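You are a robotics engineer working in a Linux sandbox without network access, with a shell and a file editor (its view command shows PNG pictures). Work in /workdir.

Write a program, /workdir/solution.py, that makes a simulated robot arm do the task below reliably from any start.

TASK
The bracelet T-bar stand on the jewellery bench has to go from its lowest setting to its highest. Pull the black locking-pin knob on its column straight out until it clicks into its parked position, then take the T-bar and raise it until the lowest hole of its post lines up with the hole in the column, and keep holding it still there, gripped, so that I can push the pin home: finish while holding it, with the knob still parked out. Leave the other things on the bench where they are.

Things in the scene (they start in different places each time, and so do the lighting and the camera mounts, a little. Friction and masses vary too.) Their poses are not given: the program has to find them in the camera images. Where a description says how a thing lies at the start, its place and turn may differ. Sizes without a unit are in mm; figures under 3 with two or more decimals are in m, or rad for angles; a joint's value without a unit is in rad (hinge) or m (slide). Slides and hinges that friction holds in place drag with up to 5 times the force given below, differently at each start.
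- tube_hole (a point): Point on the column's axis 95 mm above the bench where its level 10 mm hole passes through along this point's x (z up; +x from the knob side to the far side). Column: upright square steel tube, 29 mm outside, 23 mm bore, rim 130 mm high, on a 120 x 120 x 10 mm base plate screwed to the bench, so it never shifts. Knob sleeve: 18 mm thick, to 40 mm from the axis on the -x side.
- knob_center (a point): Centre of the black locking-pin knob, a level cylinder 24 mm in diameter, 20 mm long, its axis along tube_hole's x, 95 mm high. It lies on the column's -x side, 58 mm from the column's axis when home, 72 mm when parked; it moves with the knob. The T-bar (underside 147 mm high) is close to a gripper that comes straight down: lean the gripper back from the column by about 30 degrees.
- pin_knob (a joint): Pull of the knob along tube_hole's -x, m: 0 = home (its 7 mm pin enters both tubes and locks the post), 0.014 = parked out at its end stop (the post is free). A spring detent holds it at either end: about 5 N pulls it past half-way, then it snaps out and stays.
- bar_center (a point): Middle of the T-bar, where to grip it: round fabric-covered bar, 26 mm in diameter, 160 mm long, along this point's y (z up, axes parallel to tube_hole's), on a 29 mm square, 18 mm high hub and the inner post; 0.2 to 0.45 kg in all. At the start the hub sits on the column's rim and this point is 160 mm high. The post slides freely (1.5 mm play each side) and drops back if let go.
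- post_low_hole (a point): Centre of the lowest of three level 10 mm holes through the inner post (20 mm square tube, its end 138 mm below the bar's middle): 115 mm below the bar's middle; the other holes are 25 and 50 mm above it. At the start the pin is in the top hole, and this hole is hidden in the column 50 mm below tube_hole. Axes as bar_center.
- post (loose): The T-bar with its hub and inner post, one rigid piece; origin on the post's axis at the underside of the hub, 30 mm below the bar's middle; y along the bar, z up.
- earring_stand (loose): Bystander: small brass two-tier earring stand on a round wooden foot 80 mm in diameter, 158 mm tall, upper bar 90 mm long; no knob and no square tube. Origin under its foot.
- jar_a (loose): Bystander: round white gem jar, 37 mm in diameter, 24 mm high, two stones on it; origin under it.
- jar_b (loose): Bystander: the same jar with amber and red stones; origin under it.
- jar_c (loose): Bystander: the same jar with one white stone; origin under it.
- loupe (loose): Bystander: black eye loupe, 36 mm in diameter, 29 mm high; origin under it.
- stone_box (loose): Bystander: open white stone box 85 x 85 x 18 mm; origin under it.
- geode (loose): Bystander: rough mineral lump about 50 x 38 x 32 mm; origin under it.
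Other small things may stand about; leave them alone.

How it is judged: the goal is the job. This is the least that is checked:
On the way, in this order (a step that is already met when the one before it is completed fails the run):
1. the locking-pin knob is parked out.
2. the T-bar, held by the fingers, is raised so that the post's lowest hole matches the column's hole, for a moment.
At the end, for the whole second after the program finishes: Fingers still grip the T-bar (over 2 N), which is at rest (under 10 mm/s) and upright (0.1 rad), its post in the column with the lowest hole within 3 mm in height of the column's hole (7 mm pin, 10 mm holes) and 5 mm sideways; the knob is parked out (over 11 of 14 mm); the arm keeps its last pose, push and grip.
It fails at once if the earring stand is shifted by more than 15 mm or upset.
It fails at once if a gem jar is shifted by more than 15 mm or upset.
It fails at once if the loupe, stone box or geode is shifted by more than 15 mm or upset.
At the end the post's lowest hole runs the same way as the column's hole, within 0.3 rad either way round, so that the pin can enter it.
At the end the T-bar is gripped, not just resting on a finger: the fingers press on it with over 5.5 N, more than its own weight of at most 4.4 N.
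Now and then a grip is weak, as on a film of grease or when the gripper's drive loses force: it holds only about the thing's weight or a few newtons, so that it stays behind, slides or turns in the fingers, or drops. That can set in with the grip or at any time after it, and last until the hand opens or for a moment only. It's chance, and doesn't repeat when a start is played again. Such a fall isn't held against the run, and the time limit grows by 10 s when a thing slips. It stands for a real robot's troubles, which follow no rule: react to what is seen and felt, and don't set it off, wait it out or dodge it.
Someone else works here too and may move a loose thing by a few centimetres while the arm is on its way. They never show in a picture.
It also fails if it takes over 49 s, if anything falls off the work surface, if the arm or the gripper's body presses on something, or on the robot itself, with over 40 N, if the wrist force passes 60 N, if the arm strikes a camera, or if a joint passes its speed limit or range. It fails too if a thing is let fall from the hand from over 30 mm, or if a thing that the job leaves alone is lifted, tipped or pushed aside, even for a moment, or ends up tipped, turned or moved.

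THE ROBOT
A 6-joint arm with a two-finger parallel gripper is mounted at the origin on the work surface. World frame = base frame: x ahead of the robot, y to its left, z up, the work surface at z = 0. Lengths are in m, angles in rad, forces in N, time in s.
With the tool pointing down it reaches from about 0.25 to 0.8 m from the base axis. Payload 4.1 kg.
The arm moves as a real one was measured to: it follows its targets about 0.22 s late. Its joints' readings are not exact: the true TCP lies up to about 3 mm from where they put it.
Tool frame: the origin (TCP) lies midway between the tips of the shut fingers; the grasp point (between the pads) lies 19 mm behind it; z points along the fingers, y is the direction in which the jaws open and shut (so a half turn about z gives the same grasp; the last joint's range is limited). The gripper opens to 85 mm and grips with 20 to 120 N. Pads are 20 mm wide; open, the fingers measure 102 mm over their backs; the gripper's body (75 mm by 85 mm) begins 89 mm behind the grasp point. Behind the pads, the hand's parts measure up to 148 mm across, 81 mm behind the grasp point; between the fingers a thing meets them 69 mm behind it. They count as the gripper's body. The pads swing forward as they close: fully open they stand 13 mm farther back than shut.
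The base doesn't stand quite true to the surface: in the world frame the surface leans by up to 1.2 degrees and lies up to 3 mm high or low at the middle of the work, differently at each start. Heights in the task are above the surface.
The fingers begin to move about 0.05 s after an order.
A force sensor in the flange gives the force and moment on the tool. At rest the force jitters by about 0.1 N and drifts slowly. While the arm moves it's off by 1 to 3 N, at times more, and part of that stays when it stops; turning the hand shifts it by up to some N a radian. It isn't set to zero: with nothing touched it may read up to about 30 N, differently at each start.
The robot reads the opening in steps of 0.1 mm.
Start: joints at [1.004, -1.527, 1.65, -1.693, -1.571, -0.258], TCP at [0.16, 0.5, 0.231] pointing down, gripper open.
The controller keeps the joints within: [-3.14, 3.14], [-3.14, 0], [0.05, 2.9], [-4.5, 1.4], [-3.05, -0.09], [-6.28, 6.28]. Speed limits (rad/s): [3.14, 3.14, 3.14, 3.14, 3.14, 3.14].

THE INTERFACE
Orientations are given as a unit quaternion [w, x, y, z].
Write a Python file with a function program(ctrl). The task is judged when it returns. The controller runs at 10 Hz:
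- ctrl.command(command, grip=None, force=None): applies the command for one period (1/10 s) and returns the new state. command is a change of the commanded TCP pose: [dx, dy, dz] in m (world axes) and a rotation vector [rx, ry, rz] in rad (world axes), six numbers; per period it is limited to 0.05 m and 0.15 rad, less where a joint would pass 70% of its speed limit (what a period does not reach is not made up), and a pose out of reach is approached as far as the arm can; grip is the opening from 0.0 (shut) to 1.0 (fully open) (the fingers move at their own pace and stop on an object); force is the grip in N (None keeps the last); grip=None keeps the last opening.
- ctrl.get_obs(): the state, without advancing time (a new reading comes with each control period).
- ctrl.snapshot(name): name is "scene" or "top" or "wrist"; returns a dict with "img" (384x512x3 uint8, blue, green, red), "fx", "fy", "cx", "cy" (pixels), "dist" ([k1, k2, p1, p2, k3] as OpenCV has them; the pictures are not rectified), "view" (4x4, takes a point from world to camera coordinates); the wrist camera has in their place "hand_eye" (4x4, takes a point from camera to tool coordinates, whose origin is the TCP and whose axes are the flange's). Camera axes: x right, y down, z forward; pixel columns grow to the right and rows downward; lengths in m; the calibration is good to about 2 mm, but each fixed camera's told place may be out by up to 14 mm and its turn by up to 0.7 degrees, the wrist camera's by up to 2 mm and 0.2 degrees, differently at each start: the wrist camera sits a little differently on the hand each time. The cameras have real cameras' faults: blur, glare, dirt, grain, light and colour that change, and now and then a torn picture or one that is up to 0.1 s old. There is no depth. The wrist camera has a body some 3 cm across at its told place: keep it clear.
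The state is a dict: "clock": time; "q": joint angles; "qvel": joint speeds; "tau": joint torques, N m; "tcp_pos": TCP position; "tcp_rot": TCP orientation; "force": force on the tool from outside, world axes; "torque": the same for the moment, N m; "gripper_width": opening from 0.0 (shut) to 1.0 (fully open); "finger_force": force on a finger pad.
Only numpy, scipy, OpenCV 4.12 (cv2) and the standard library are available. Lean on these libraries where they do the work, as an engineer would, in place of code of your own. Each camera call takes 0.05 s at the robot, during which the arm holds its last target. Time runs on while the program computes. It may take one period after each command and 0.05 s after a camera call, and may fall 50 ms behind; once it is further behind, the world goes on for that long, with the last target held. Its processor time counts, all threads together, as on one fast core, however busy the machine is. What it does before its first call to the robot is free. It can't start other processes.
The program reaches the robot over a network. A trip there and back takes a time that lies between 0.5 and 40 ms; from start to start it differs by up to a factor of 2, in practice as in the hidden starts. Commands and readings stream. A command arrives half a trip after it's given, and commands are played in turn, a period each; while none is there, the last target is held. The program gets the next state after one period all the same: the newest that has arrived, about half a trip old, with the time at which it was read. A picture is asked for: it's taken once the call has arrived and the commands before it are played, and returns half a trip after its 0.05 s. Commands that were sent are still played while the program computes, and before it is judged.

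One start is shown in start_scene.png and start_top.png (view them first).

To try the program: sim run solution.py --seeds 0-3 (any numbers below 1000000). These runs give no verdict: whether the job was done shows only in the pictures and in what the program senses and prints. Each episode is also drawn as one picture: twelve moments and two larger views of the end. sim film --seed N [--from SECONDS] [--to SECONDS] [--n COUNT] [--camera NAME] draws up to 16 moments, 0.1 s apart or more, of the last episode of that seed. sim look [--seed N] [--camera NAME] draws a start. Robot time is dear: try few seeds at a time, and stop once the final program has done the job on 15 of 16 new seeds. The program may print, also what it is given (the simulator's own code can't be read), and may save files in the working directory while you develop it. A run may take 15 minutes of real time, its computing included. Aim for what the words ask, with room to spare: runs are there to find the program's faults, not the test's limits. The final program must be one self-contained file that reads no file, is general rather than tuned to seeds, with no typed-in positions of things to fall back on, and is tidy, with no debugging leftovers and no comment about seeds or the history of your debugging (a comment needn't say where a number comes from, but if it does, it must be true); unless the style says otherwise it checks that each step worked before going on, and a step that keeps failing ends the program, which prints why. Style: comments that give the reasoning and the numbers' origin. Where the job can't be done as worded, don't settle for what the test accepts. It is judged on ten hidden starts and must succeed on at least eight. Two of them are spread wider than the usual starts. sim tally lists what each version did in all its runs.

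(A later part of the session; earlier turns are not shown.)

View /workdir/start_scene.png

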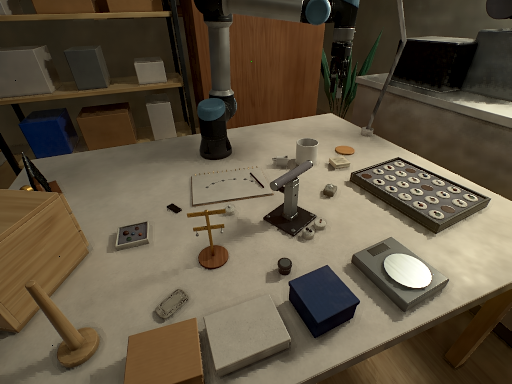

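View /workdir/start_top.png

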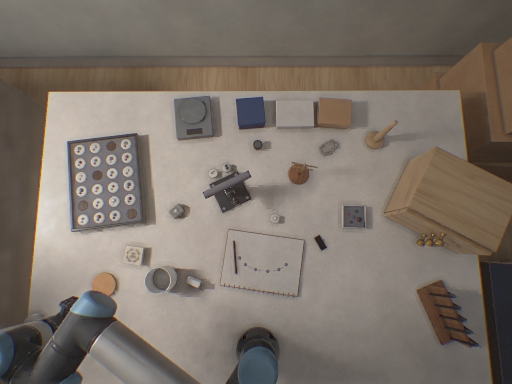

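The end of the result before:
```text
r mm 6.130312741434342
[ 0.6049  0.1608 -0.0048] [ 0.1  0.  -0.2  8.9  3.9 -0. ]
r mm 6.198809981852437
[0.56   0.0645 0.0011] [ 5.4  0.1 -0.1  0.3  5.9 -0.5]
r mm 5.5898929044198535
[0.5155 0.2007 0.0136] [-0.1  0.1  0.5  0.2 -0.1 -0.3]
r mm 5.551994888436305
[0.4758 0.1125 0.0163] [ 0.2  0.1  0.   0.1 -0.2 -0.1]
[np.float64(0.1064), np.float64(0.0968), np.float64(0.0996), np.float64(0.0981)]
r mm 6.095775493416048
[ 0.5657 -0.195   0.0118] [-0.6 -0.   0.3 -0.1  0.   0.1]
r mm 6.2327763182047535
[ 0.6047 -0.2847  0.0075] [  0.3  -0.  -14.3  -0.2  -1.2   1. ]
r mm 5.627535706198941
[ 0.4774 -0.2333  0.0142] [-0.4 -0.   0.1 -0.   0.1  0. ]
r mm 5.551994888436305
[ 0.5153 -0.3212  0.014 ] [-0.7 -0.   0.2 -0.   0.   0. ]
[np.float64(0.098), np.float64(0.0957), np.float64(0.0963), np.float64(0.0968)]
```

```bash
cd /workdir; cat > vis.py <<'E'
import cv2
import numpy as np
from scipy.optimize import least_squares
from scipy.spatial.transform import Rotation

X, Y, Z = np.eye(3)

# ---- The stand, in m, from the task description. Frame: origin on the bench under the
# ---- column's axis, x from the knob side to the far side, y along the bar, z up.
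PLATE_HALF, PLATE_TOP = 0.060, 0.010
COLUMN_HALF = 0.0145
KNOB_HOME = np.array([-0.058, 0.0, 0.095])
KNOB_RADIUS, KNOB_HALF, KNOB_TRAVEL = 0.012, 0.010, 0.014
BAR_REST = np.array([0.0, 0.0, 0.160])
BAR_RADIUS, BAR_HALF = 0.013, 0.080
RISE = 0.050                     # the lowest hole starts 50 mm below the column's hole
# The plate's four bright screw heads, triangulated from wrist pictures.
SCREW_OFFSET, SCREW_RADIUS, SCREW_TOP = 0.048, 0.0057, 0.013

# ---- What is estimated from the pictures: slices of one vector, and each entry's prior
# ---- spread (from the task's tolerances; 1.0 stands for "no prior").
PLACE, TILT, YAW, BAR_PLAY, CAMERA_SHIFT = slice(0, 3), slice(3, 5), 5, slice(6, 8), slice(8, 11)
SPREAD = np.array([1.0, 1.0, 0.006, 0.012, 0.012, 1.0, 0.001, 0.001, 0.0012, 0.0012, 0.0012])


class Picture:
    """An image with its camera's pose in the world."""

    def __init__(self, shot, tool_pos=None, tool_rot=None):
        self.grey = shot["img"].astype(np.float32).mean(axis=2)
        self.matrix = np.array([[shot["fx"], 0, shot["cx"]], [0, shot["fy"], shot["cy"]], [0, 0, 1.0]])
        self.dist = np.asarray(shot["dist"], float)
        self.tool_rot = np.zeros((3, 3))             # a fixed camera has no shift on the hand
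        if "hand_eye" in shot:
            hand_eye = np.asarray(shot["hand_eye"])
            self.tool_rot = tool_rot.as_matrix()
            self.rot = self.tool_rot @ hand_eye[:3, :3]
            self.eye = tool_pos + self.tool_rot @ hand_eye[:3, 3]
        else:
            pose = np.linalg.inv(shot["view"])
            self.rot, self.eye = pose[:3, :3], pose[:3, 3]

    def project(self, points):
        """Pixels of world points (OpenCV's lens model, without its slow Jacobians)."""
        p = (points - self.eye) @ self.rot
        x, y = p[..., 0] / p[..., 2], p[..., 1] / p[..., 2]
        k1, k2, p1, p2, k3 = self.dist
        r2 = x * x + y * y
        radial = 1 + r2 * (k1 + r2 * (k2 + r2 * k3))
        bent = np.stack([x * radial + 2 * p1 * x * y + p2 * (r2 + 2 * x * x),
                         y * radial + p1 * (r2 + 2 * y * y) + 2 * p2 * x * y], axis=-1)
        return bent * np.diag(self.matrix)[:2] + self.matrix[:2, 2]

    def sample(self, pixels):
        """Grey values at a 2-D array of pixel positions."""
        return cv2.remap(self.grey, pixels.astype(np.float32), None, cv2.INTER_CUBIC,
                         borderMode=cv2.BORDER_REPLICATE)


def stand_rotation(est):
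    return Rotation.from_rotvec([*est[TILT], 0.0]) * Rotation.from_rotvec(est[YAW] * Z)


def stand_to_world(est, points):
    return est[PLACE] + stand_rotation(est).apply(points)


def stand_to_pixels(est, picture, points):
    return picture.project(stand_to_world(est, points) - picture.tool_rot @ est[CAMERA_SHIFT])


def find_plates(picture, x_range, y_range, yaws, cell, count):
    xs, ys = np.arange(*x_range, cell), np.arange(*y_range, cell)
    gx, gy = np.meshgrid(xs, ys, indexing="ij")
    ground = picture.sample(picture.project(np.dstack([gx, gy, np.full_like(gx, PLATE_TOP)])))
    ground = np.log(np.maximum(ground, 0) + 10)
    reach = int(0.1 / cell)
    kx, ky = np.mgrid[-reach:reach + 1, -reach:reach + 1] * cell
    scores = np.zeros((len(yaws),) + ground.shape, np.float32)
    for score, yaw in zip(scores, yaws):
        for side in yaw + np.arange(4) * np.pi / 2:
            out = kx * np.cos(side) + ky * np.sin(side) - PLATE_HALF
            beside = abs(ky * np.cos(side) - kx * np.sin(side)) < PLATE_HALF
            outer, inner = (beside & (abs(out - s * 2 * cell) < 1.5 * cell) for s in (1, -1))
            kernel = (outer / outer.sum() - inner / inner.sum()).astype(np.float32)
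            score += np.sqrt(np.maximum(cv2.filter2D(ground, -1, kernel), 0))
    best, found = scores.max(axis=0), []
    for _ in range(count):
        i, j = np.unravel_index(best.argmax(), best.shape)
        found.append((xs[i], ys[j], yaws[scores[:, i, j].argmax()]))
        best[np.hypot(gx - xs[i], gy - ys[j]) < PLATE_HALF] = 0
    return found


def cylinder_outline(centre, axis, radius, half, eye, count):
    to_eye = eye - centre
    across = to_eye - (to_eye @ axis) * axis
    u = across / np.linalg.norm(across)
    v = np.cross(axis, u)
    graze = np.arccos(radius / np.linalg.norm(across))
    sides, ends = [], []
    for sign in (1, -1):
        normal = np.cos(graze) * u + sign * np.sin(graze) * v
        for t in np.linspace(-0.8, 0.8, count):
            sides.append((centre + radius * normal + t * half * axis, axis, normal))
        face_seen = sign * (to_eye @ axis) > half
        ends.append([])
        for angle in np.linspace(-0.8, 0.8, 7) + np.pi * face_seen:
            normal = np.cos(angle) * u + np.sin(angle) * v
            ends[-1].append((centre + radius * normal + sign * half * axis, np.cross(axis, normal), sign * axis))
    return sides, ends[0], ends[1]


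def box_corners(low, high):
    return np.array(np.meshgrid(*zip(low, high))).reshape(3, -1).T


PLATE, SCREW, KNOB, BAR = range(4)
FINGER_ROW = 226


def outline(est, picture, pull):
    eye = stand_rotation(est).inv().apply(picture.eye - est[PLACE])
    plate, screws = [], []
    for out, along in ((X, Y), (-X, Y), (Y, X), (-Y, X)):
        height = 0.0 if eye @ out > PLATE_HALF else PLATE_TOP
        plate += [(PLATE_HALF * (out + t * along) + height * Z, along, out) for t in np.linspace(-0.9, 0.9, 16)]
        centre = SCREW_OFFSET * (out + np.cross(Z, out)) + SCREW_TOP * Z
        for angle in np.arange(8) * np.pi / 4:
            normal = np.cos(angle) * X + np.sin(angle) * Y
            screws.append((centre + SCREW_RADIUS * normal, np.cross(Z, normal), -normal))
    knob_sides, _, knob_end = cylinder_outline(KNOB_HOME - pull * X, X, KNOB_RADIUS, KNOB_HALF, eye, 7)
    bar = sum(cylinder_outline(BAR_REST, Y, BAR_RADIUS, BAR_HALF, eye, 20), [])
    parts = (plate, screws, knob_sides + knob_end, bar)
    kind = np.repeat([PLATE, SCREW, KNOB, BAR], [len(part) for part in parts])
    point, tangent, brighter = np.array(sum(parts, [])).transpose(1, 0, 2)

    pixel = stand_to_pixels(est, picture, point)
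    normal = (stand_to_pixels(est, picture, point + 1e-3 * tangent) - pixel) @ [[0, 1], [-1, 0]]
    side = np.sum(normal * (stand_to_pixels(est, picture, point + 1e-3 * brighter) - pixel), axis=1)
    normal *= (np.sign(side) / np.linalg.norm(normal, axis=1))[:, None]

    seen = (pixel > 8).all(axis=1) & (pixel < (picture.grey.shape[1] - 8, FINGER_ROW)).all(axis=1)
    bar_size = np.array([BAR_RADIUS, BAR_HALF, BAR_RADIUS])
    knob_size = np.array([KNOB_HALF + pull, KNOB_RADIUS, KNOB_RADIUS])
    for low, high, hides_below in (
            (BAR_REST - bar_size, BAR_REST + bar_size, BAR),
            ((-COLUMN_HALF, -COLUMN_HALF, 0), BAR_REST + COLUMN_HALF * (X + Y), KNOB),
            (KNOB_HOME - knob_size, knob_size * (Y + Z) + KNOB_HOME * Z, KNOB)):
        hull = cv2.convexHull(stand_to_pixels(est, picture, box_corners(low, high)).astype(np.float32))
        covered = np.array([cv2.pointPolygonTest(hull, (u, v), True) > -2 for u, v in pixel.tolist()])
        seen &= ~(covered & (kind < hides_below))
    return point[seen], kind[seen], pixel[seen], normal[seen]


def edge_slopes(picture, pixel, normal, reach):
    steps = np.arange(-reach - 1, reach + 1.1, 0.5)
    tangent = normal @ [[0, 1], [-1, 0]]
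    line = pixel[:, None] + steps[:, None] * normal[:, None]
    profile = sum(picture.sample(line + t * tangent[:, None]) for t in (-1, 0, 1)) / 3
    return steps[2:-2], (profile[:, 4:] - profile[:, :-4]) / (profile[:, 4:] + profile[:, :-4] + 20)


def find_edges(picture, pixel, normal, either_way, reach):
    steps, slope = edge_slopes(picture, pixel, normal, reach)
    slope = np.where(either_way[:, None], abs(slope), slope)
    peak = (slope * np.exp(-0.5 * (steps / reach) ** 2))[:, 1:-1].argmax(axis=1) + 1
    before, at, after = (slope[np.arange(len(peak)), peak + k] for k in (-1, 0, 1))
    offset = steps[peak] + np.clip(0.25 * (before - after) / np.minimum(before - 2 * at + after, -1e-6), -0.5, 0.5)
    return pixel + offset[:, None] * normal, at > 0.025


def fit_stand(est, views, reaches=(6, 3, 2)):
    prior = np.zeros_like(est)
    for reach in reaches:
        matches = []
        for picture, pull in views:
            point, kind, pixel, normal = outline(est, picture, pull)
            edge, clear = find_edges(picture, pixel, normal, kind >= KNOB, reach)
            matches.append((picture, point[clear], kind[clear], edge[clear], normal[clear], len(point)))

        def misses(e):
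            play = np.r_[e[BAR_PLAY], 0.0]
            return [np.sum((stand_to_pixels(e, pic, point + np.outer(kind == BAR, play)) - edge) * normal, axis=1)
                    for pic, point, kind, edge, normal, _ in matches]

        def residuals(e):
            miss = np.concatenate(misses(e))
            scale = reach / 4
            return np.r_[np.sign(miss) * scale * np.sqrt(np.log1p((miss / scale) ** 2)), (e - prior) / SPREAD]

        est = least_squares(residuals, est, x_scale=np.minimum(SPREAD, 0.01), max_nfev=8).x
    fit_stand.dbg=(matches,misses(est))
    return est, [np.sum(abs(miss) < 1.0) / max(match[-1], 60) for miss, match in zip(misses(est), matches)]
E
cat > t1.py <<'E'
import pickle,glob,time
from vis import *
np.set_printoptions(precision=2,suppress=True,linewidth=200)
def pic(d):
    o=d['obs'];q=o['tcp_rot']; return Picture(d,o['tcp_pos'],Rotation.from_quat(q,scalar_first=True))
R=[]
for f in sorted(glob.glob('data/p_*')):
    D=pickle.load(open(f,'rb')); t=time.time()
    x,y,a=find_plates(pic(D[0]),(0.3,0.86),(-0.5,0.5),np.radians(np.arange(-42,43,6)),0.004,1)[0]; print(x,y,a,time.time()-t)
    W=[pic(d) for d in D if d['name']=='wrist'];t=time.time()
    x,y,a=find_plates(W[3],(x-.13,x+.13),(y-.13,y+.13),a+np.radians(np.arange(-9,10,3)),0.002,1)[0]; print(x,y,a,time.time()-t)
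    e0=np.zeros(11);e0[:2]=x,y;e0[5]=a
    for idx in ([3],[0],[2],[3,0],[3,2],[3,0,2],[0,1,2,3]):
        t=time.time(); e,q=fit_stand(e0,[(W[i],0) for i in idx]); print(idx,e*1000,np.array(q),stand_to_world(e,KNOB_HOME)*1000,round(time.time()-t,2))
        if idx==[3]: e0=e
    r=[]
    for m,miss in zip(*fit_stand.dbg):
        print([ (np.median(miss[m[2]==k]).round(2),np.median(abs(miss[m[2]==k])).round(2)) for k in range(4)])
        im=cv2.cvtColor(cv2.resize(m[0].grey[:260,140:490],None,fx=2,fy=2).astype(np.uint8),cv2.COLOR_GRAY2BGR)
        for p,s in zip(m[3],miss): cv2.circle(im,tuple(np.round((p-[140,0])*2+.5).astype(int)),1,(0,255,0) if abs(s)<1 else (0,0,255),-1)
        r.append(im)
    R.append(np.hstack([r[0],r[2],r[3]]))
cv2.imwrite('m.png',np.vstack(R))
E
python3 t1.py
```

View /workdir/m.png

```text
0.5280000000000002 -0.23999999999999977 0.4188790204786391 0.30082225799560547
0.5420000000000004 -0.2579999999999997 0.4188790204786391 0.0695199966430664
[3] [ 543.12 -257.91   -0.31   -3.26   16.91  407.36   -0.33   -0.2    -0.      0.     -0.01] [0.86] [ 491.48 -280.57   95.65] 0.06
[0] [ 540.26 -258.87   -1.13   -1.99   18.57  407.55   -0.18    0.38   -0.     -0.     -0.05] [0.84] [ 488.79 -281.67   94.89] 0.07
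[2] [ 540.91 -257.96   -1.49   -1.57   18.56  411.12    0.18    0.1     0.03   -0.     -0.05] [0.83] [ 489.52 -280.99   94.51] 0.07
[3, 0] [ 542.1  -259.63   -0.24   -2.86   20.56  407.59   -0.64    0.11    1.24    1.44   -0.01] [0.86 0.85] [ 490.81 -282.35   95.9 ] 0.1
[3, 2] [ 541.91 -258.85   -1.24   -2.38   18.78  408.78   -0.25   -0.11    0.5     1.19    0.4 ] [0.84 0.86] [ 490.49 -281.68   94.8 ] 0.11
[3, 0, 2] [ 541.8  -259.54    0.31   -1.87   21.55  408.16   -0.62    0.24    1.1     1.58   -0.79] [0.86 0.83 0.89] [ 490.63 -282.38   96.48] 0.15
[0, 1, 2, 3] [ 541.7  -259.48   -0.04   -1.22   22.68  408.83   -0.7     0.34    1.05    1.63   -0.54] [0.85 0.9  0.85 0.87] [ 490.64 -282.42   96.17] 0.19
[(np.float64(0.28), np.float64(0.39)), (np.float64(0.02), np.float64(0.38)), (np.float64(0.04), np.float64(0.31)), (np.float64(-0.03), np.float64(0.27))]
[(np.float64(0.38), np.float64(0.41)), (np.float64(-0.16), np.float64(0.17)), (np.float64(-0.37), np.float64(0.57)), (np.float64(0.29), np.float64(0.35))]
[(np.float64(0.23), np.float64(0.23)), (np.float64(-0.11), np.float64(0.14)), (np.float64(0.0), np.float64(0.24)), (np.float64(0.26), np.float64(0.61))]
[(np.float64(0.17), np.float64(0.26)), (np.float64(-0.14), np.float64(0.2)), (np.float64(-0.02), np.float64(0.34)), (np.float64(-0.11), np.float64(0.22))]
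0.5520000000000003 0.13600000000000056 -0.4188790204786391 0.26465749740600586
0.5400000000000004 0.13200000000000056 -0.4188790204786391 0.06343960762023926
[3] [ 540.25  133.68    3.02   10.17    3.18 -431.15   -0.06   -0.37   -0.     -0.      0.12] [0.92] [487.86 156.95  98.43] 0.07
[0] [ 539.85  136.23    2.79   13.64   -3.85 -431.45   -0.22   -0.36   -0.      0.      0.11] [0.95] [486.8  159.19  97.91] 0.06
[2] [ 539.77  135.86    1.94   12.8     2.46 -430.51    0.43   -0.63   -0.04    0.      0.07] [0.88] [487.29 158.85  97.37] 0.06
[3, 0] [ 541.3   135.49    3.81   12.45    2.92 -432.28   -0.59   -0.17    1.85    0.01    0.15] [0.95 0.93] [488.91 158.61  99.26] 0.11
[3, 2] [ 541.05  134.94    2.66   12.08    2.37 -430.94    0.04   -0.74    1.3     0.19    0.4 ] [0.93 0.93] [488.58 158.02  98.07] 0.11
[3, 0, 2] [ 541.13  135.51    4.41   12.93    3.2  -431.21   -0.54   -0.17    1.73   -0.12   -0.42] [0.97 0.93 0.93] [488.74 158.52  99.89] 0.15
[0, 1, 2, 3] [ 541.11  135.55    4.13   13.02    3.1  -431.11   -0.42   -0.22    1.73   -0.11   -0.05] [0.93 0.92 0.92 0.97] [488.71 158.54  99.61] 0.2
[(np.float64(0.15), np.float64(0.33)), (np.float64(-0.01), np.float64(0.17)), (np.float64(-0.2), np.float64(0.53)), (np.float64(-0.14), np.float64(0.56))]
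[(np.float64(0.21), np.float64(0.21)), (np.float64(-0.08), np.float64(0.19)), (np.float64(-0.06), np.float64(0.24)), (np.float64(0.09), np.float64(0.15))]
[(np.float64(0.25), np.float64(0.3)), (np.float64(-0.16), np.float64(0.26)), (np.float64(0.16), np.float64(0.18)), (np.float64(0.22), np.float64(0.39))]
[(np.float64(0.16), np.float64(0.16)), (np.float64(-0.05), np.float64(0.15)), (np.float64(-0.11), np.float64(0.34)), (np.float64(0.03), np.float64(0.3))]
```

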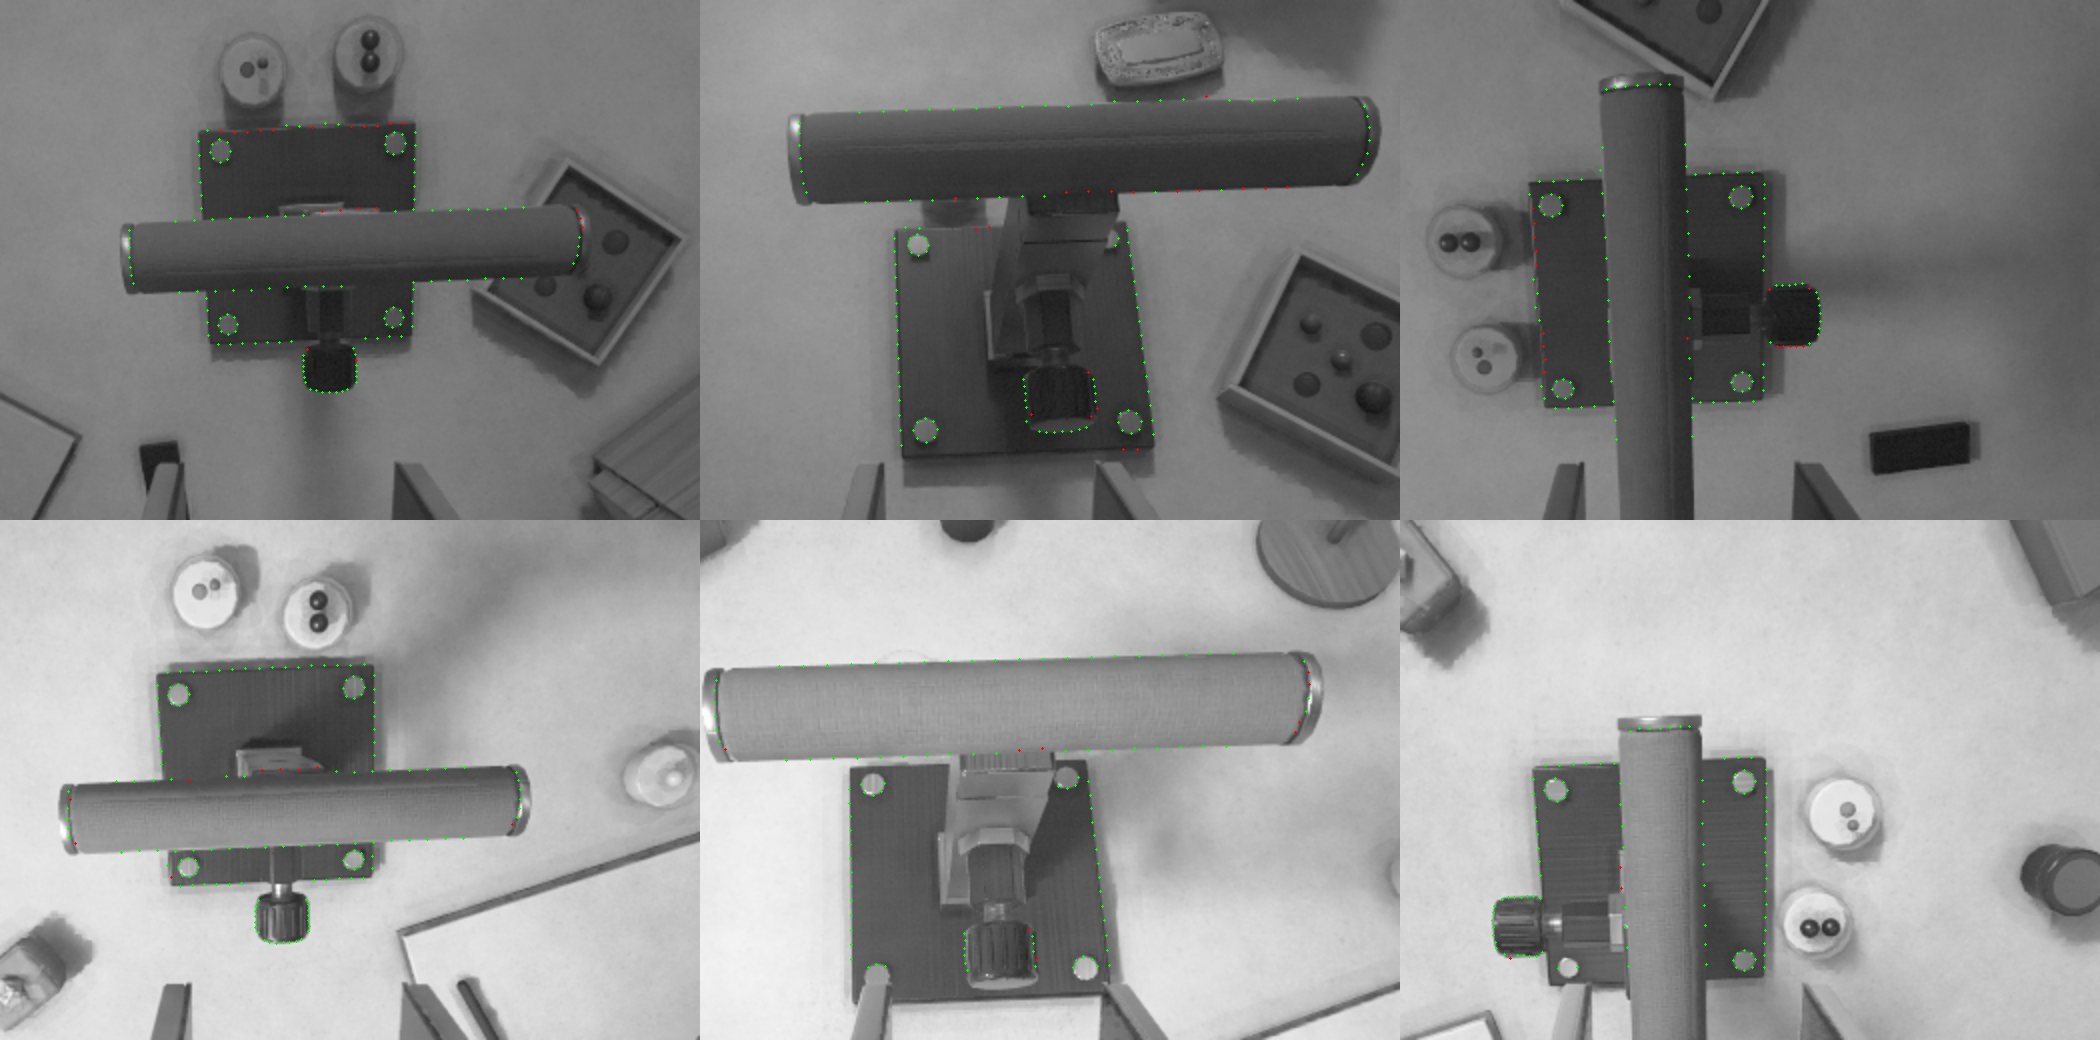

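```bash
cd /workdir; cat > rec.py <<'E'

# ---- development recorder
import pickle as _p, os as _os, time as _t
_program = program
class _Rec:
    def __init__(s,c): s.c=c; s.log=[]; s.shots=[]
    def get_obs(s): return s.c.get_obs()
    def command(s,cmd,grip=None,force=None):
        cmd,grip,force=_fault(s,cmd,grip,force)
        o=s.c.command(cmd,grip,force); s.log.append((np.array(cmd),grip,o)); return o
    def snapshot(s,n):
        d=s.c.snapshot(n); s.shots.append(dict(d,name=n,obs=s.c.get_obs())); return d
def _fault(s,c,g,f): return c,g,f
def program(ctrl):
    r=_Rec(ctrl)
    try: _program(r)
    finally:
        r.snapshot('scene')
        n='%d_%d'%tuple(r.log[-1][2]['tcp_pos'][:2]*1000); print('rec',n)
        _p.dump((r.log,r.shots),open('/workdir/data/r_%s.pkl'%n,'wb'))
E
cat > act.py <<'E'

def quat(q): return Rotation.from_quat(q,scalar_first=True)
def program(ctrl):
    np.set_printoptions(precision=2,suppress=True,linewidth=200)
    o=ctrl.get_obs(); cmd=[o['tcp_pos'].copy(),quat(o['tcp_rot'])]
    def snap(n):
        s=ctrl.snapshot(n); o=ctrl.get_obs(); return Picture(s,o['tcp_pos'],quat(o['tcp_rot']))
    def show(o): 
        R=stand_rotation(e).inv(); print(round(o['clock'],1),R.apply(cmd[0]-e[:3])*1000,R.apply(o['tcp_pos']-e[:3])*1000,R.apply(o['force']-f0),round(o['gripper_width']*85,1),round(o['finger_force'],1))
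    def move(p,R,grip=None,T=0.6,v=False,w=5):
        dp=p-cmd[0]; dr=(R*cmd[1].inv()).as_rotvec(); s0=0
        n=int(np.ceil(max(T*10,1.57*np.linalg.norm(dp)/.045,1.57*np.linalg.norm(dr)/.14)))
        for i in range(1,n+1+w):
            s=(1-np.cos(np.pi*min(i,n)/n))/2; cmd[0]=cmd[0]+dp*(s-s0)
            o=ctrl.command(np.r_[dp,dr]*(s-s0),grip); s0=s
            if v: show(o)
        cmd[:]=[p,R]
    x,y,a=find_plates(snap('top'),(0.3,0.86),(-0.5,0.5),np.radians(np.arange(-42,43,6)),0.004,1)[0]
    e=np.zeros(11);e[:2]=x,y;e[5]=a
    def ori(lean,turn=0): return stand_rotation(e)*Rotation.from_euler('z',turn)*Rotation.from_euler('y',-lean)*Rotation.from_euler('x',np.pi)
    W=lambda p:stand_to_world(e,np.array(p))
    move(W([0,-0.01,0.23]),ori(0,np.pi/2),0.65); p1=snap('wrist')
    x,y,a=find_plates(p1,(x-.13,x+.13),(y-.13,y+.13),a+np.radians(np.arange(-9,10,3)),0.002,1)[0]
    e[:2]=x,y;e[5]=a; e,q=fit_stand(e,[(p1,0)]); print(e*1000,q)
    L=np.radians(30); d=np.array([.5,0,-.866]); g=KNOB_HOME+0.017*d
    move(W([-0.1,0,0.21]),ori(L),w=0)
    move(W(g-0.07*d),ori(L)); p2=snap('wrist')
    e,q=fit_stand(e,[(p1,0),(p2,0)]); print(e*1000,q)
    move(W(g),ori(L),T=1); f0=ctrl.get_obs()['force']
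    for i in range(10): show(ctrl.command(np.zeros(6),0,25))
    snap('wrist')
    move(W(g-0.012*X),ori(L),T=1,v=True,w=3)
    for i in range(8):
        move(cmd[0]-0.0005*stand_rotation(e).apply(X),ori(L),T=.1,v=True,w=1)
        if np.linalg.norm(ctrl.get_obs()['force']-f0)>25: break
    for i in range(6): show(ctrl.command(np.zeros(6),0.65))
    move(W(g-0.014*X-0.07*d),ori(L),w=0)
    move(W([-0.08,0,0.21]),ori(L/2),w=0)
    move(W([0,0,0.21]),ori(0,np.pi/2)); p3=snap('wrist'); snap('scene')
    e,q=fit_stand(e,[(p1,0),(p2,0),(p3,0.014)]); print(e*1000,q)
    b=BAR_REST+np.r_[e[BAR_PLAY],0]-0.010*Z
    move(W(b),ori(0,np.pi/2),T=1); f0=ctrl.get_obs()['force']
    for i in range(10): show(ctrl.command(np.zeros(6),0,60))
    snap('wrist');snap('scene')
    move(W(b+RISE*Z),ori(0,np.pi/2),T=1.5,v=True)
    snap('wrist');snap('scene')
    for i in range(5): show(ctrl.command(np.zeros(6)))
    snap('wrist')
E
cat vis.py act.py rec.py > dev.py; sim run dev.py --seeds 2
```

```text
seed 2: ran (22.52 s, 0.4 s of it while the program computed)
  peaks (forces smoothed over 0.04 s; joint_speed as a share of its limit): {'wrist_N': 31.75, 'joint_speed': 0.48}
  printed:
    [ 561.78  205.97   -0.17   12.93   -4.19 -364.87   -0.4    -0.47   -0.     -0.     -0.01] [np.float64(0.9147286821705426)]
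    [ 562.43  206.78   -0.65   13.05   -3.48 -366.66   -0.31   -0.32    1.07    0.37    0.15] [np.float64(0.8914728682170543), np.float64(0.9173553719008265)]
    7.3 [-49.5   -0.    80.28] [-49.53  -0.01  80.34] [-0.37  0.08 -0.23] 54.7 0.0
    7.4 [-49.5   -0.    80.28] [-49.51   0.    80.31] [-0.08  0.09 -0.09] 40.6 0.0
    7.5 [-49.5   -0.    80.28] [-49.5    0.    80.29] [-0.12  0.16 -0.25] 25.8 0.0
    7.6 [-49.5   -0.    80.28] [-49.62   0.6   80.52] [-1.73  5.07  1.26] 22.2 27.8
    7.7 [-49.5   -0.    80.28] [-49.62   0.6   80.51] [-1.96  4.87  1.28] 22.2 27.7
    7.8 [-49.5   -0.    80.28] [-49.62   0.6   80.51] [-2.09  4.78  1.13] 22.2 27.7
    7.9 [-49.5   -0.    80.28] [-49.62   0.6   80.52] [-1.67  4.88  1.21] 22.2 27.7
    8.0 [-49.5   -0.    80.28] [-49.62   0.6   80.51] [-1.8   5.    1.35] 22.2 27.7
    8.1 [-49.5   -0.    80.28] [-49.62   0.6   80.51] [-1.93  5.    1.34] 22.2 27.7
    8.2 [-49.5   -0.    80.28] [-49.62   0.6   80.51] [-1.93  4.94  1.25] 22.2 27.7
    8.4 [-49.79  -0.    80.28] [-49.62   0.6   80.52] [-1.93  4.91  1.4 ] 22.2 27.7
    8.5 [-50.65   0.    80.28] [-49.69   0.63  80.52] [-0.7   5.49  0.66] 22.2 27.7
    8.6 [-51.97  -0.    80.28] [-49.81   0.62  80.59] [ 5.51  6.94 -2.88] 22.2 27.1
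    8.7 [-53.65   0.    80.28] [-50.37   0.59  80.58] [ 6.01  7.47 -3.6 ] 22.2 27.1
    8.8 [-55.5    0.    80.28] [-51.45   0.6   80.58] [ 6.21  7.17 -3.1 ] 22.2 27.1
    8.9 [-57.35   0.    80.28] [-52.9    0.59  80.56] [ 6.09  7.62 -3.42] 22.2 27.1
    9.0 [-59.03   0.    80.28] [-54.61   0.59  80.54] [ 4.51  7.04 -3.04] 22.2 27.2
    9.1 [-60.35   0.    80.28] [-56.42   0.6   80.51] [ 2.88  6.23 -1.97] 22.2 27.4
    9.2 [-61.21   0.    80.28] [-58.15   0.61  80.5 ] [ 0.87  5.8  -0.71] 22.2 27.5
    9.3 [-61.5    0.    80.28] [-59.6    0.61  80.49] [-0.5   5.21  0.14] 22.2 27.7
    9.4 [-61.5    0.    80.28] [-60.63   0.62  80.48] [-1.24  5.45  0.9 ] 22.2 27.7
    9.5 [-61.5    0.    80.28] [-61.21   0.61  80.48] [-1.46  4.68  1.08] 22.2 27.8
    9.6 [-61.5    0.    80.28] [-61.48   0.61  80.48] [-1.66  4.71  1.08] 22.2 27.8
    9.7 [-62.     0.    80.28] [-61.6    0.61  80.48] [-1.74  4.65  1.02] 22.2 27.8
    9.8 [-62.     0.    80.28] [-61.75   0.62  80.48] [-1.61  4.8   1.17] 22.2 27.8
    9.9 [-62.5    0.    80.28] [-61.96   0.62  80.48] [-1.69  4.65  0.91] 22.2 27.8
    10.0 [-62.5    0.    80.28] [-62.19   0.61  80.48] [-1.87  4.83  1.35] 22.2 27.8
    10.1 [-63.     0.    80.28] [-62.44   0.61  80.48] [-1.64  4.68  0.98] 22.2 27.8
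    10.2 [-63.     0.    80.28] [-62.67   0.61  80.48] [-1.77  4.58  0.97] 22.2 27.8
    10.3 [-63.5    0.    80.28] [-62.93   0.61  80.49] [-1.67  4.79  0.92] 22.2 27.8
    10.4 [-63.5    0.    80.28] [-63.17   0.61  80.48] [-1.55  4.74  1.08] 22.2 27.8
    10.5 [-64.     0.    80.28] [-63.43   0.61  80.48] [-1.67  4.66  0.83] 22.2 27.8
    10.6 [-64.     0.    80.28] [-63.67   0.61  80.5 ] [-1.7   4.64  0.51] 22.2 27.8
    10.7 [-64.5    0.    80.28] [-63.78   0.59  80.54] [ 3.15  6.19 -1.87] 22.2 27.4
    10.8 [-64.5    0.    80.28] [-63.86   0.57  80.58] [ 7.55  7.16 -4.28] 22.2 27.0
    10.9 [-65.     0.    80.28] [-63.92   0.54  80.63] [11.46  8.37 -6.63] 22.2 26.6
    11.0 [-65.     0.    80.28] [-64.     0.52  80.66] [16.02  9.45 -9.01] 22.2 26.3
    11.1 [-65.5    0.    80.28] [-64.07   0.5   80.71] [ 19.87  10.74 -11.23] 22.2 25.9
    11.2 [-65.5    0.    80.28] [-64.14   0.47  80.75] [ 23.81  11.97 -13.57] 22.2 25.6
    11.3 [-65.5    0.    80.28] [-64.21   0.44  80.79] [ 26.18  12.53 -15.69] 22.8 17.6
    11.4 [-65.5    0.    80.28] [-65.3   -0.04  80.2 ] [ 0.49  0.4  -0.43] 36.7 0.0
    11.5 [-65.5    0.    80.28] [-65.44  -0.01  80.27] [ 0.68  0.03 -0.54] 51.7 0.0
    11.6 [-65.5    0.    80.28] [-65.48  -0.    80.28] [ 0.62  0.05 -0.67] 55.3 0.0
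    11.7 [-65.5    0.    80.28] [-65.49  -0.    80.28] [ 0.83 -0.1  -0.65] 55.3 0.0
    11.8 [-65.5    0.    80.28] [-65.5   -0.    80.27] [ 0.85  0.01 -0.51] 55.3 0.0
    [ 562.38  206.93   -0.37   13.61   -3.75 -366.24   -0.38   -0.37    1.06    0.26    0.18] [np.float64(0.8914728682170543), np.float64(0.9008264462809917), np.float64(0.896551724137931)]
    17.2 [ -0.38  -0.37 150.  ] [ -0.37  -0.37 150.05] [-0.15 -0.19 -0.02] 54.7 0.0
    17.3 [ -0.38  -0.37 150.  ] [ -0.38  -0.37 150.02] [-0.14 -0.13  0.04] 40.6 0.0
    17.4 [ -0.38  -0.37 150.  ] [ -0.31  -0.32 150.11] [ 0.24 -0.93  7.89] 26.0 22.9
    17.5 [ -0.38  -0.37 150.  ] [ -0.14  -0.24 150.61] [-0.97 -0.79  6.2 ] 22.0 59.6
    17.6 [ -0.38  -0.37 150.  ] [ -0.14  -0.24 150.6 ] [-1.09 -0.85  6.19] 22.0 59.6
    17.7 [ -0.38  -0.37 150.  ] [ -0.14  -0.24 150.6 ] [-0.87 -0.86  6.27] 22.0 59.6
    17.8 [ -0.38  -0.37 150.  ] [ -0.14  -0.24 150.6 ] [-1.07 -0.68  6.19] 22.0 59.6
    17.9 [ -0.38  -0.37 150.  ] [ -0.14  -0.23 150.6 ] [-1.04 -0.75  6.25] 22.0 59.6
    18.0 [ -0.38  -0.37 150.  ] [ -0.14  -0.24 150.6 ] [-1.15 -0.97  6.12] 22.0 59.6
    18.1 [ -0.38  -0.37 150.  ] [ -0.14  -0.23 150.6 ] [-1.07 -0.76  6.26] 22.0 59.6
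    18.4 [ -0.38  -0.37 150.55] [ -0.14  -0.23 150.6 ] [-1.15 -0.84  6.17] 22.0 59.6
    18.5 [ -0.38  -0.37 152.16] [ -0.15  -0.25 150.65] [-0.36 -0.09  3.69] 22.0 59.3
    18.6 [ -0.38  -0.37 154.77] [ -0.32  -0.35 150.79] [ 0.39 -0.03 -2.89] 21.9 59.3
    18.7 [ -0.38  -0.37 158.27] [ -0.61  -0.51 151.59] [ 0.21  0.13 -4.64] 21.9 59.4
    18.8 [ -0.38  -0.37 162.5 ] [ -0.6   -0.51 153.71] [ 0.06  0.4  -4.92] 21.9 59.4
    18.9 [ -0.38  -0.37 167.27] [ -0.58  -0.51 156.73] [-0.16  0.23 -5.22] 21.9 59.4
    19.0 [ -0.38  -0.37 172.39] [ -0.58  -0.49 160.52] [-0.4  -0.06 -5.36] 21.9 59.4
    19.1 [ -0.38  -0.37 177.61] [ -0.57  -0.47 164.91] [ 0.12 -0.13 -4.81] 21.9 59.4
    19.2 [ -0.38  -0.37 182.73] [ -0.55  -0.47 169.72] [ 0.05 -0.02 -4.51] 21.9 59.4
    19.3 [ -0.38  -0.37 187.5 ] [ -0.53  -0.46 174.75] [-0.14  0.15 -4.69] 21.9 59.4
    19.4 [ -0.38  -0.37 191.73] [ -0.52  -0.45 179.77] [-0.04 -0.08 -5.47] 21.9 59.4
    19.5 [ -0.38  -0.37 195.23] [ -0.52  -0.45 184.55] [-0.12 -0.11 -4.86] 21.9 59.4
    19.6 [ -0.38  -0.37 197.84] [ -0.52  -0.44 188.9 ] [-0.2  -0.32 -5.03] 21.9 59.4
    19.7 [ -0.38  -0.37 199.45] [ -0.51  -0.45 192.64] [ 0.04 -0.5  -4.54] 21.9 59.4
    19.8 [ -0.38  -0.37 200.  ] [ -0.51  -0.45 195.57] [-0.    0.1  -4.61] 21.9 59.4
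    19.9 [ -0.38  -0.37 200.  ] [ -0.52  -0.45 197.59] [-0.35  0.14 -5.  ] 21.9 59.4
    20.0 [ -0.38  -0.37 200.  ] [ -0.54  -0.45 198.72] [-0.04  0.18 -4.74] 21.9 59.4
    20.1 [ -0.38  -0.37 200.  ] [ -0.55  -0.46 199.22] [-0.04 -0.01 -5.24] 21.9 59.4
    20.2 [ -0.38  -0.37 200.  ] [ -0.53  -0.46 199.44] [-0.16  0.29 -5.28] 21.9 59.4
    20.3 [ -0.38  -0.37 200.  ] [ -0.56  -0.47 199.52] [-0.16  0.03 -5.1 ] 21.9 59.4
    20.6 [ -0.38  -0.37 200.  ] [ -0.56  -0.47 199.58] [-0.11  0.02 -5.12] 21.9 59.4
    20.7 [ -0.38  -0.37 200.  ] [ -0.56  -0.48 199.58] [-0.13  0.04 -5.22] 21.9 59.4
    20.8 [ -0.38  -0.37 200.  ] [ -0.56  -0.47 199.58] [-0.28 -0.1  -5.18] 21.9 59.4
    20.9 [ -0.38  -0.37 200.  ] [ -0.56  -0.47 199.58] [-0.23 -0.09 -5.15] 21.9 59.4
    21.0 [ -0.38  -0.37 200.  ] [ -0.56  -0.47 199.58] [-0.12  0.   -5.13] 21.9 59.4
    rec 560_203
seed 2 drawn, picture: /workdir/pics/film_4_2.png
1 run
```

View /workdir/pics/film_4_2.png

```bash
cd /workdir; python3 -c "
import pickle,cv2,numpy as np,glob
L,D=pickle.load(open('data/r_560_203.pkl','rb')); W=[d['img'] for d in D if d['name']=='wrist']; S=[d['img'] for d in D if d['name']=='scene']
z=lambda i:cv2.resize(i[100:250,230:430],(512,384),interpolation=cv2.INTER_CUBIC)
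cv2.imwrite('m.png',np.vstack([np.hstack(W[2:6]),np.hstack([z(s) for s in S])]))
cv2.imwrite('m2.png',cv2.resize(np.hstack([w[40:384,190:390] for w in W[4:7]]),None,fx=3,fy=3,interpolation=cv2.INTER_CUBIC))"
```

View /workdir/m.png

View /workdir/m2.png

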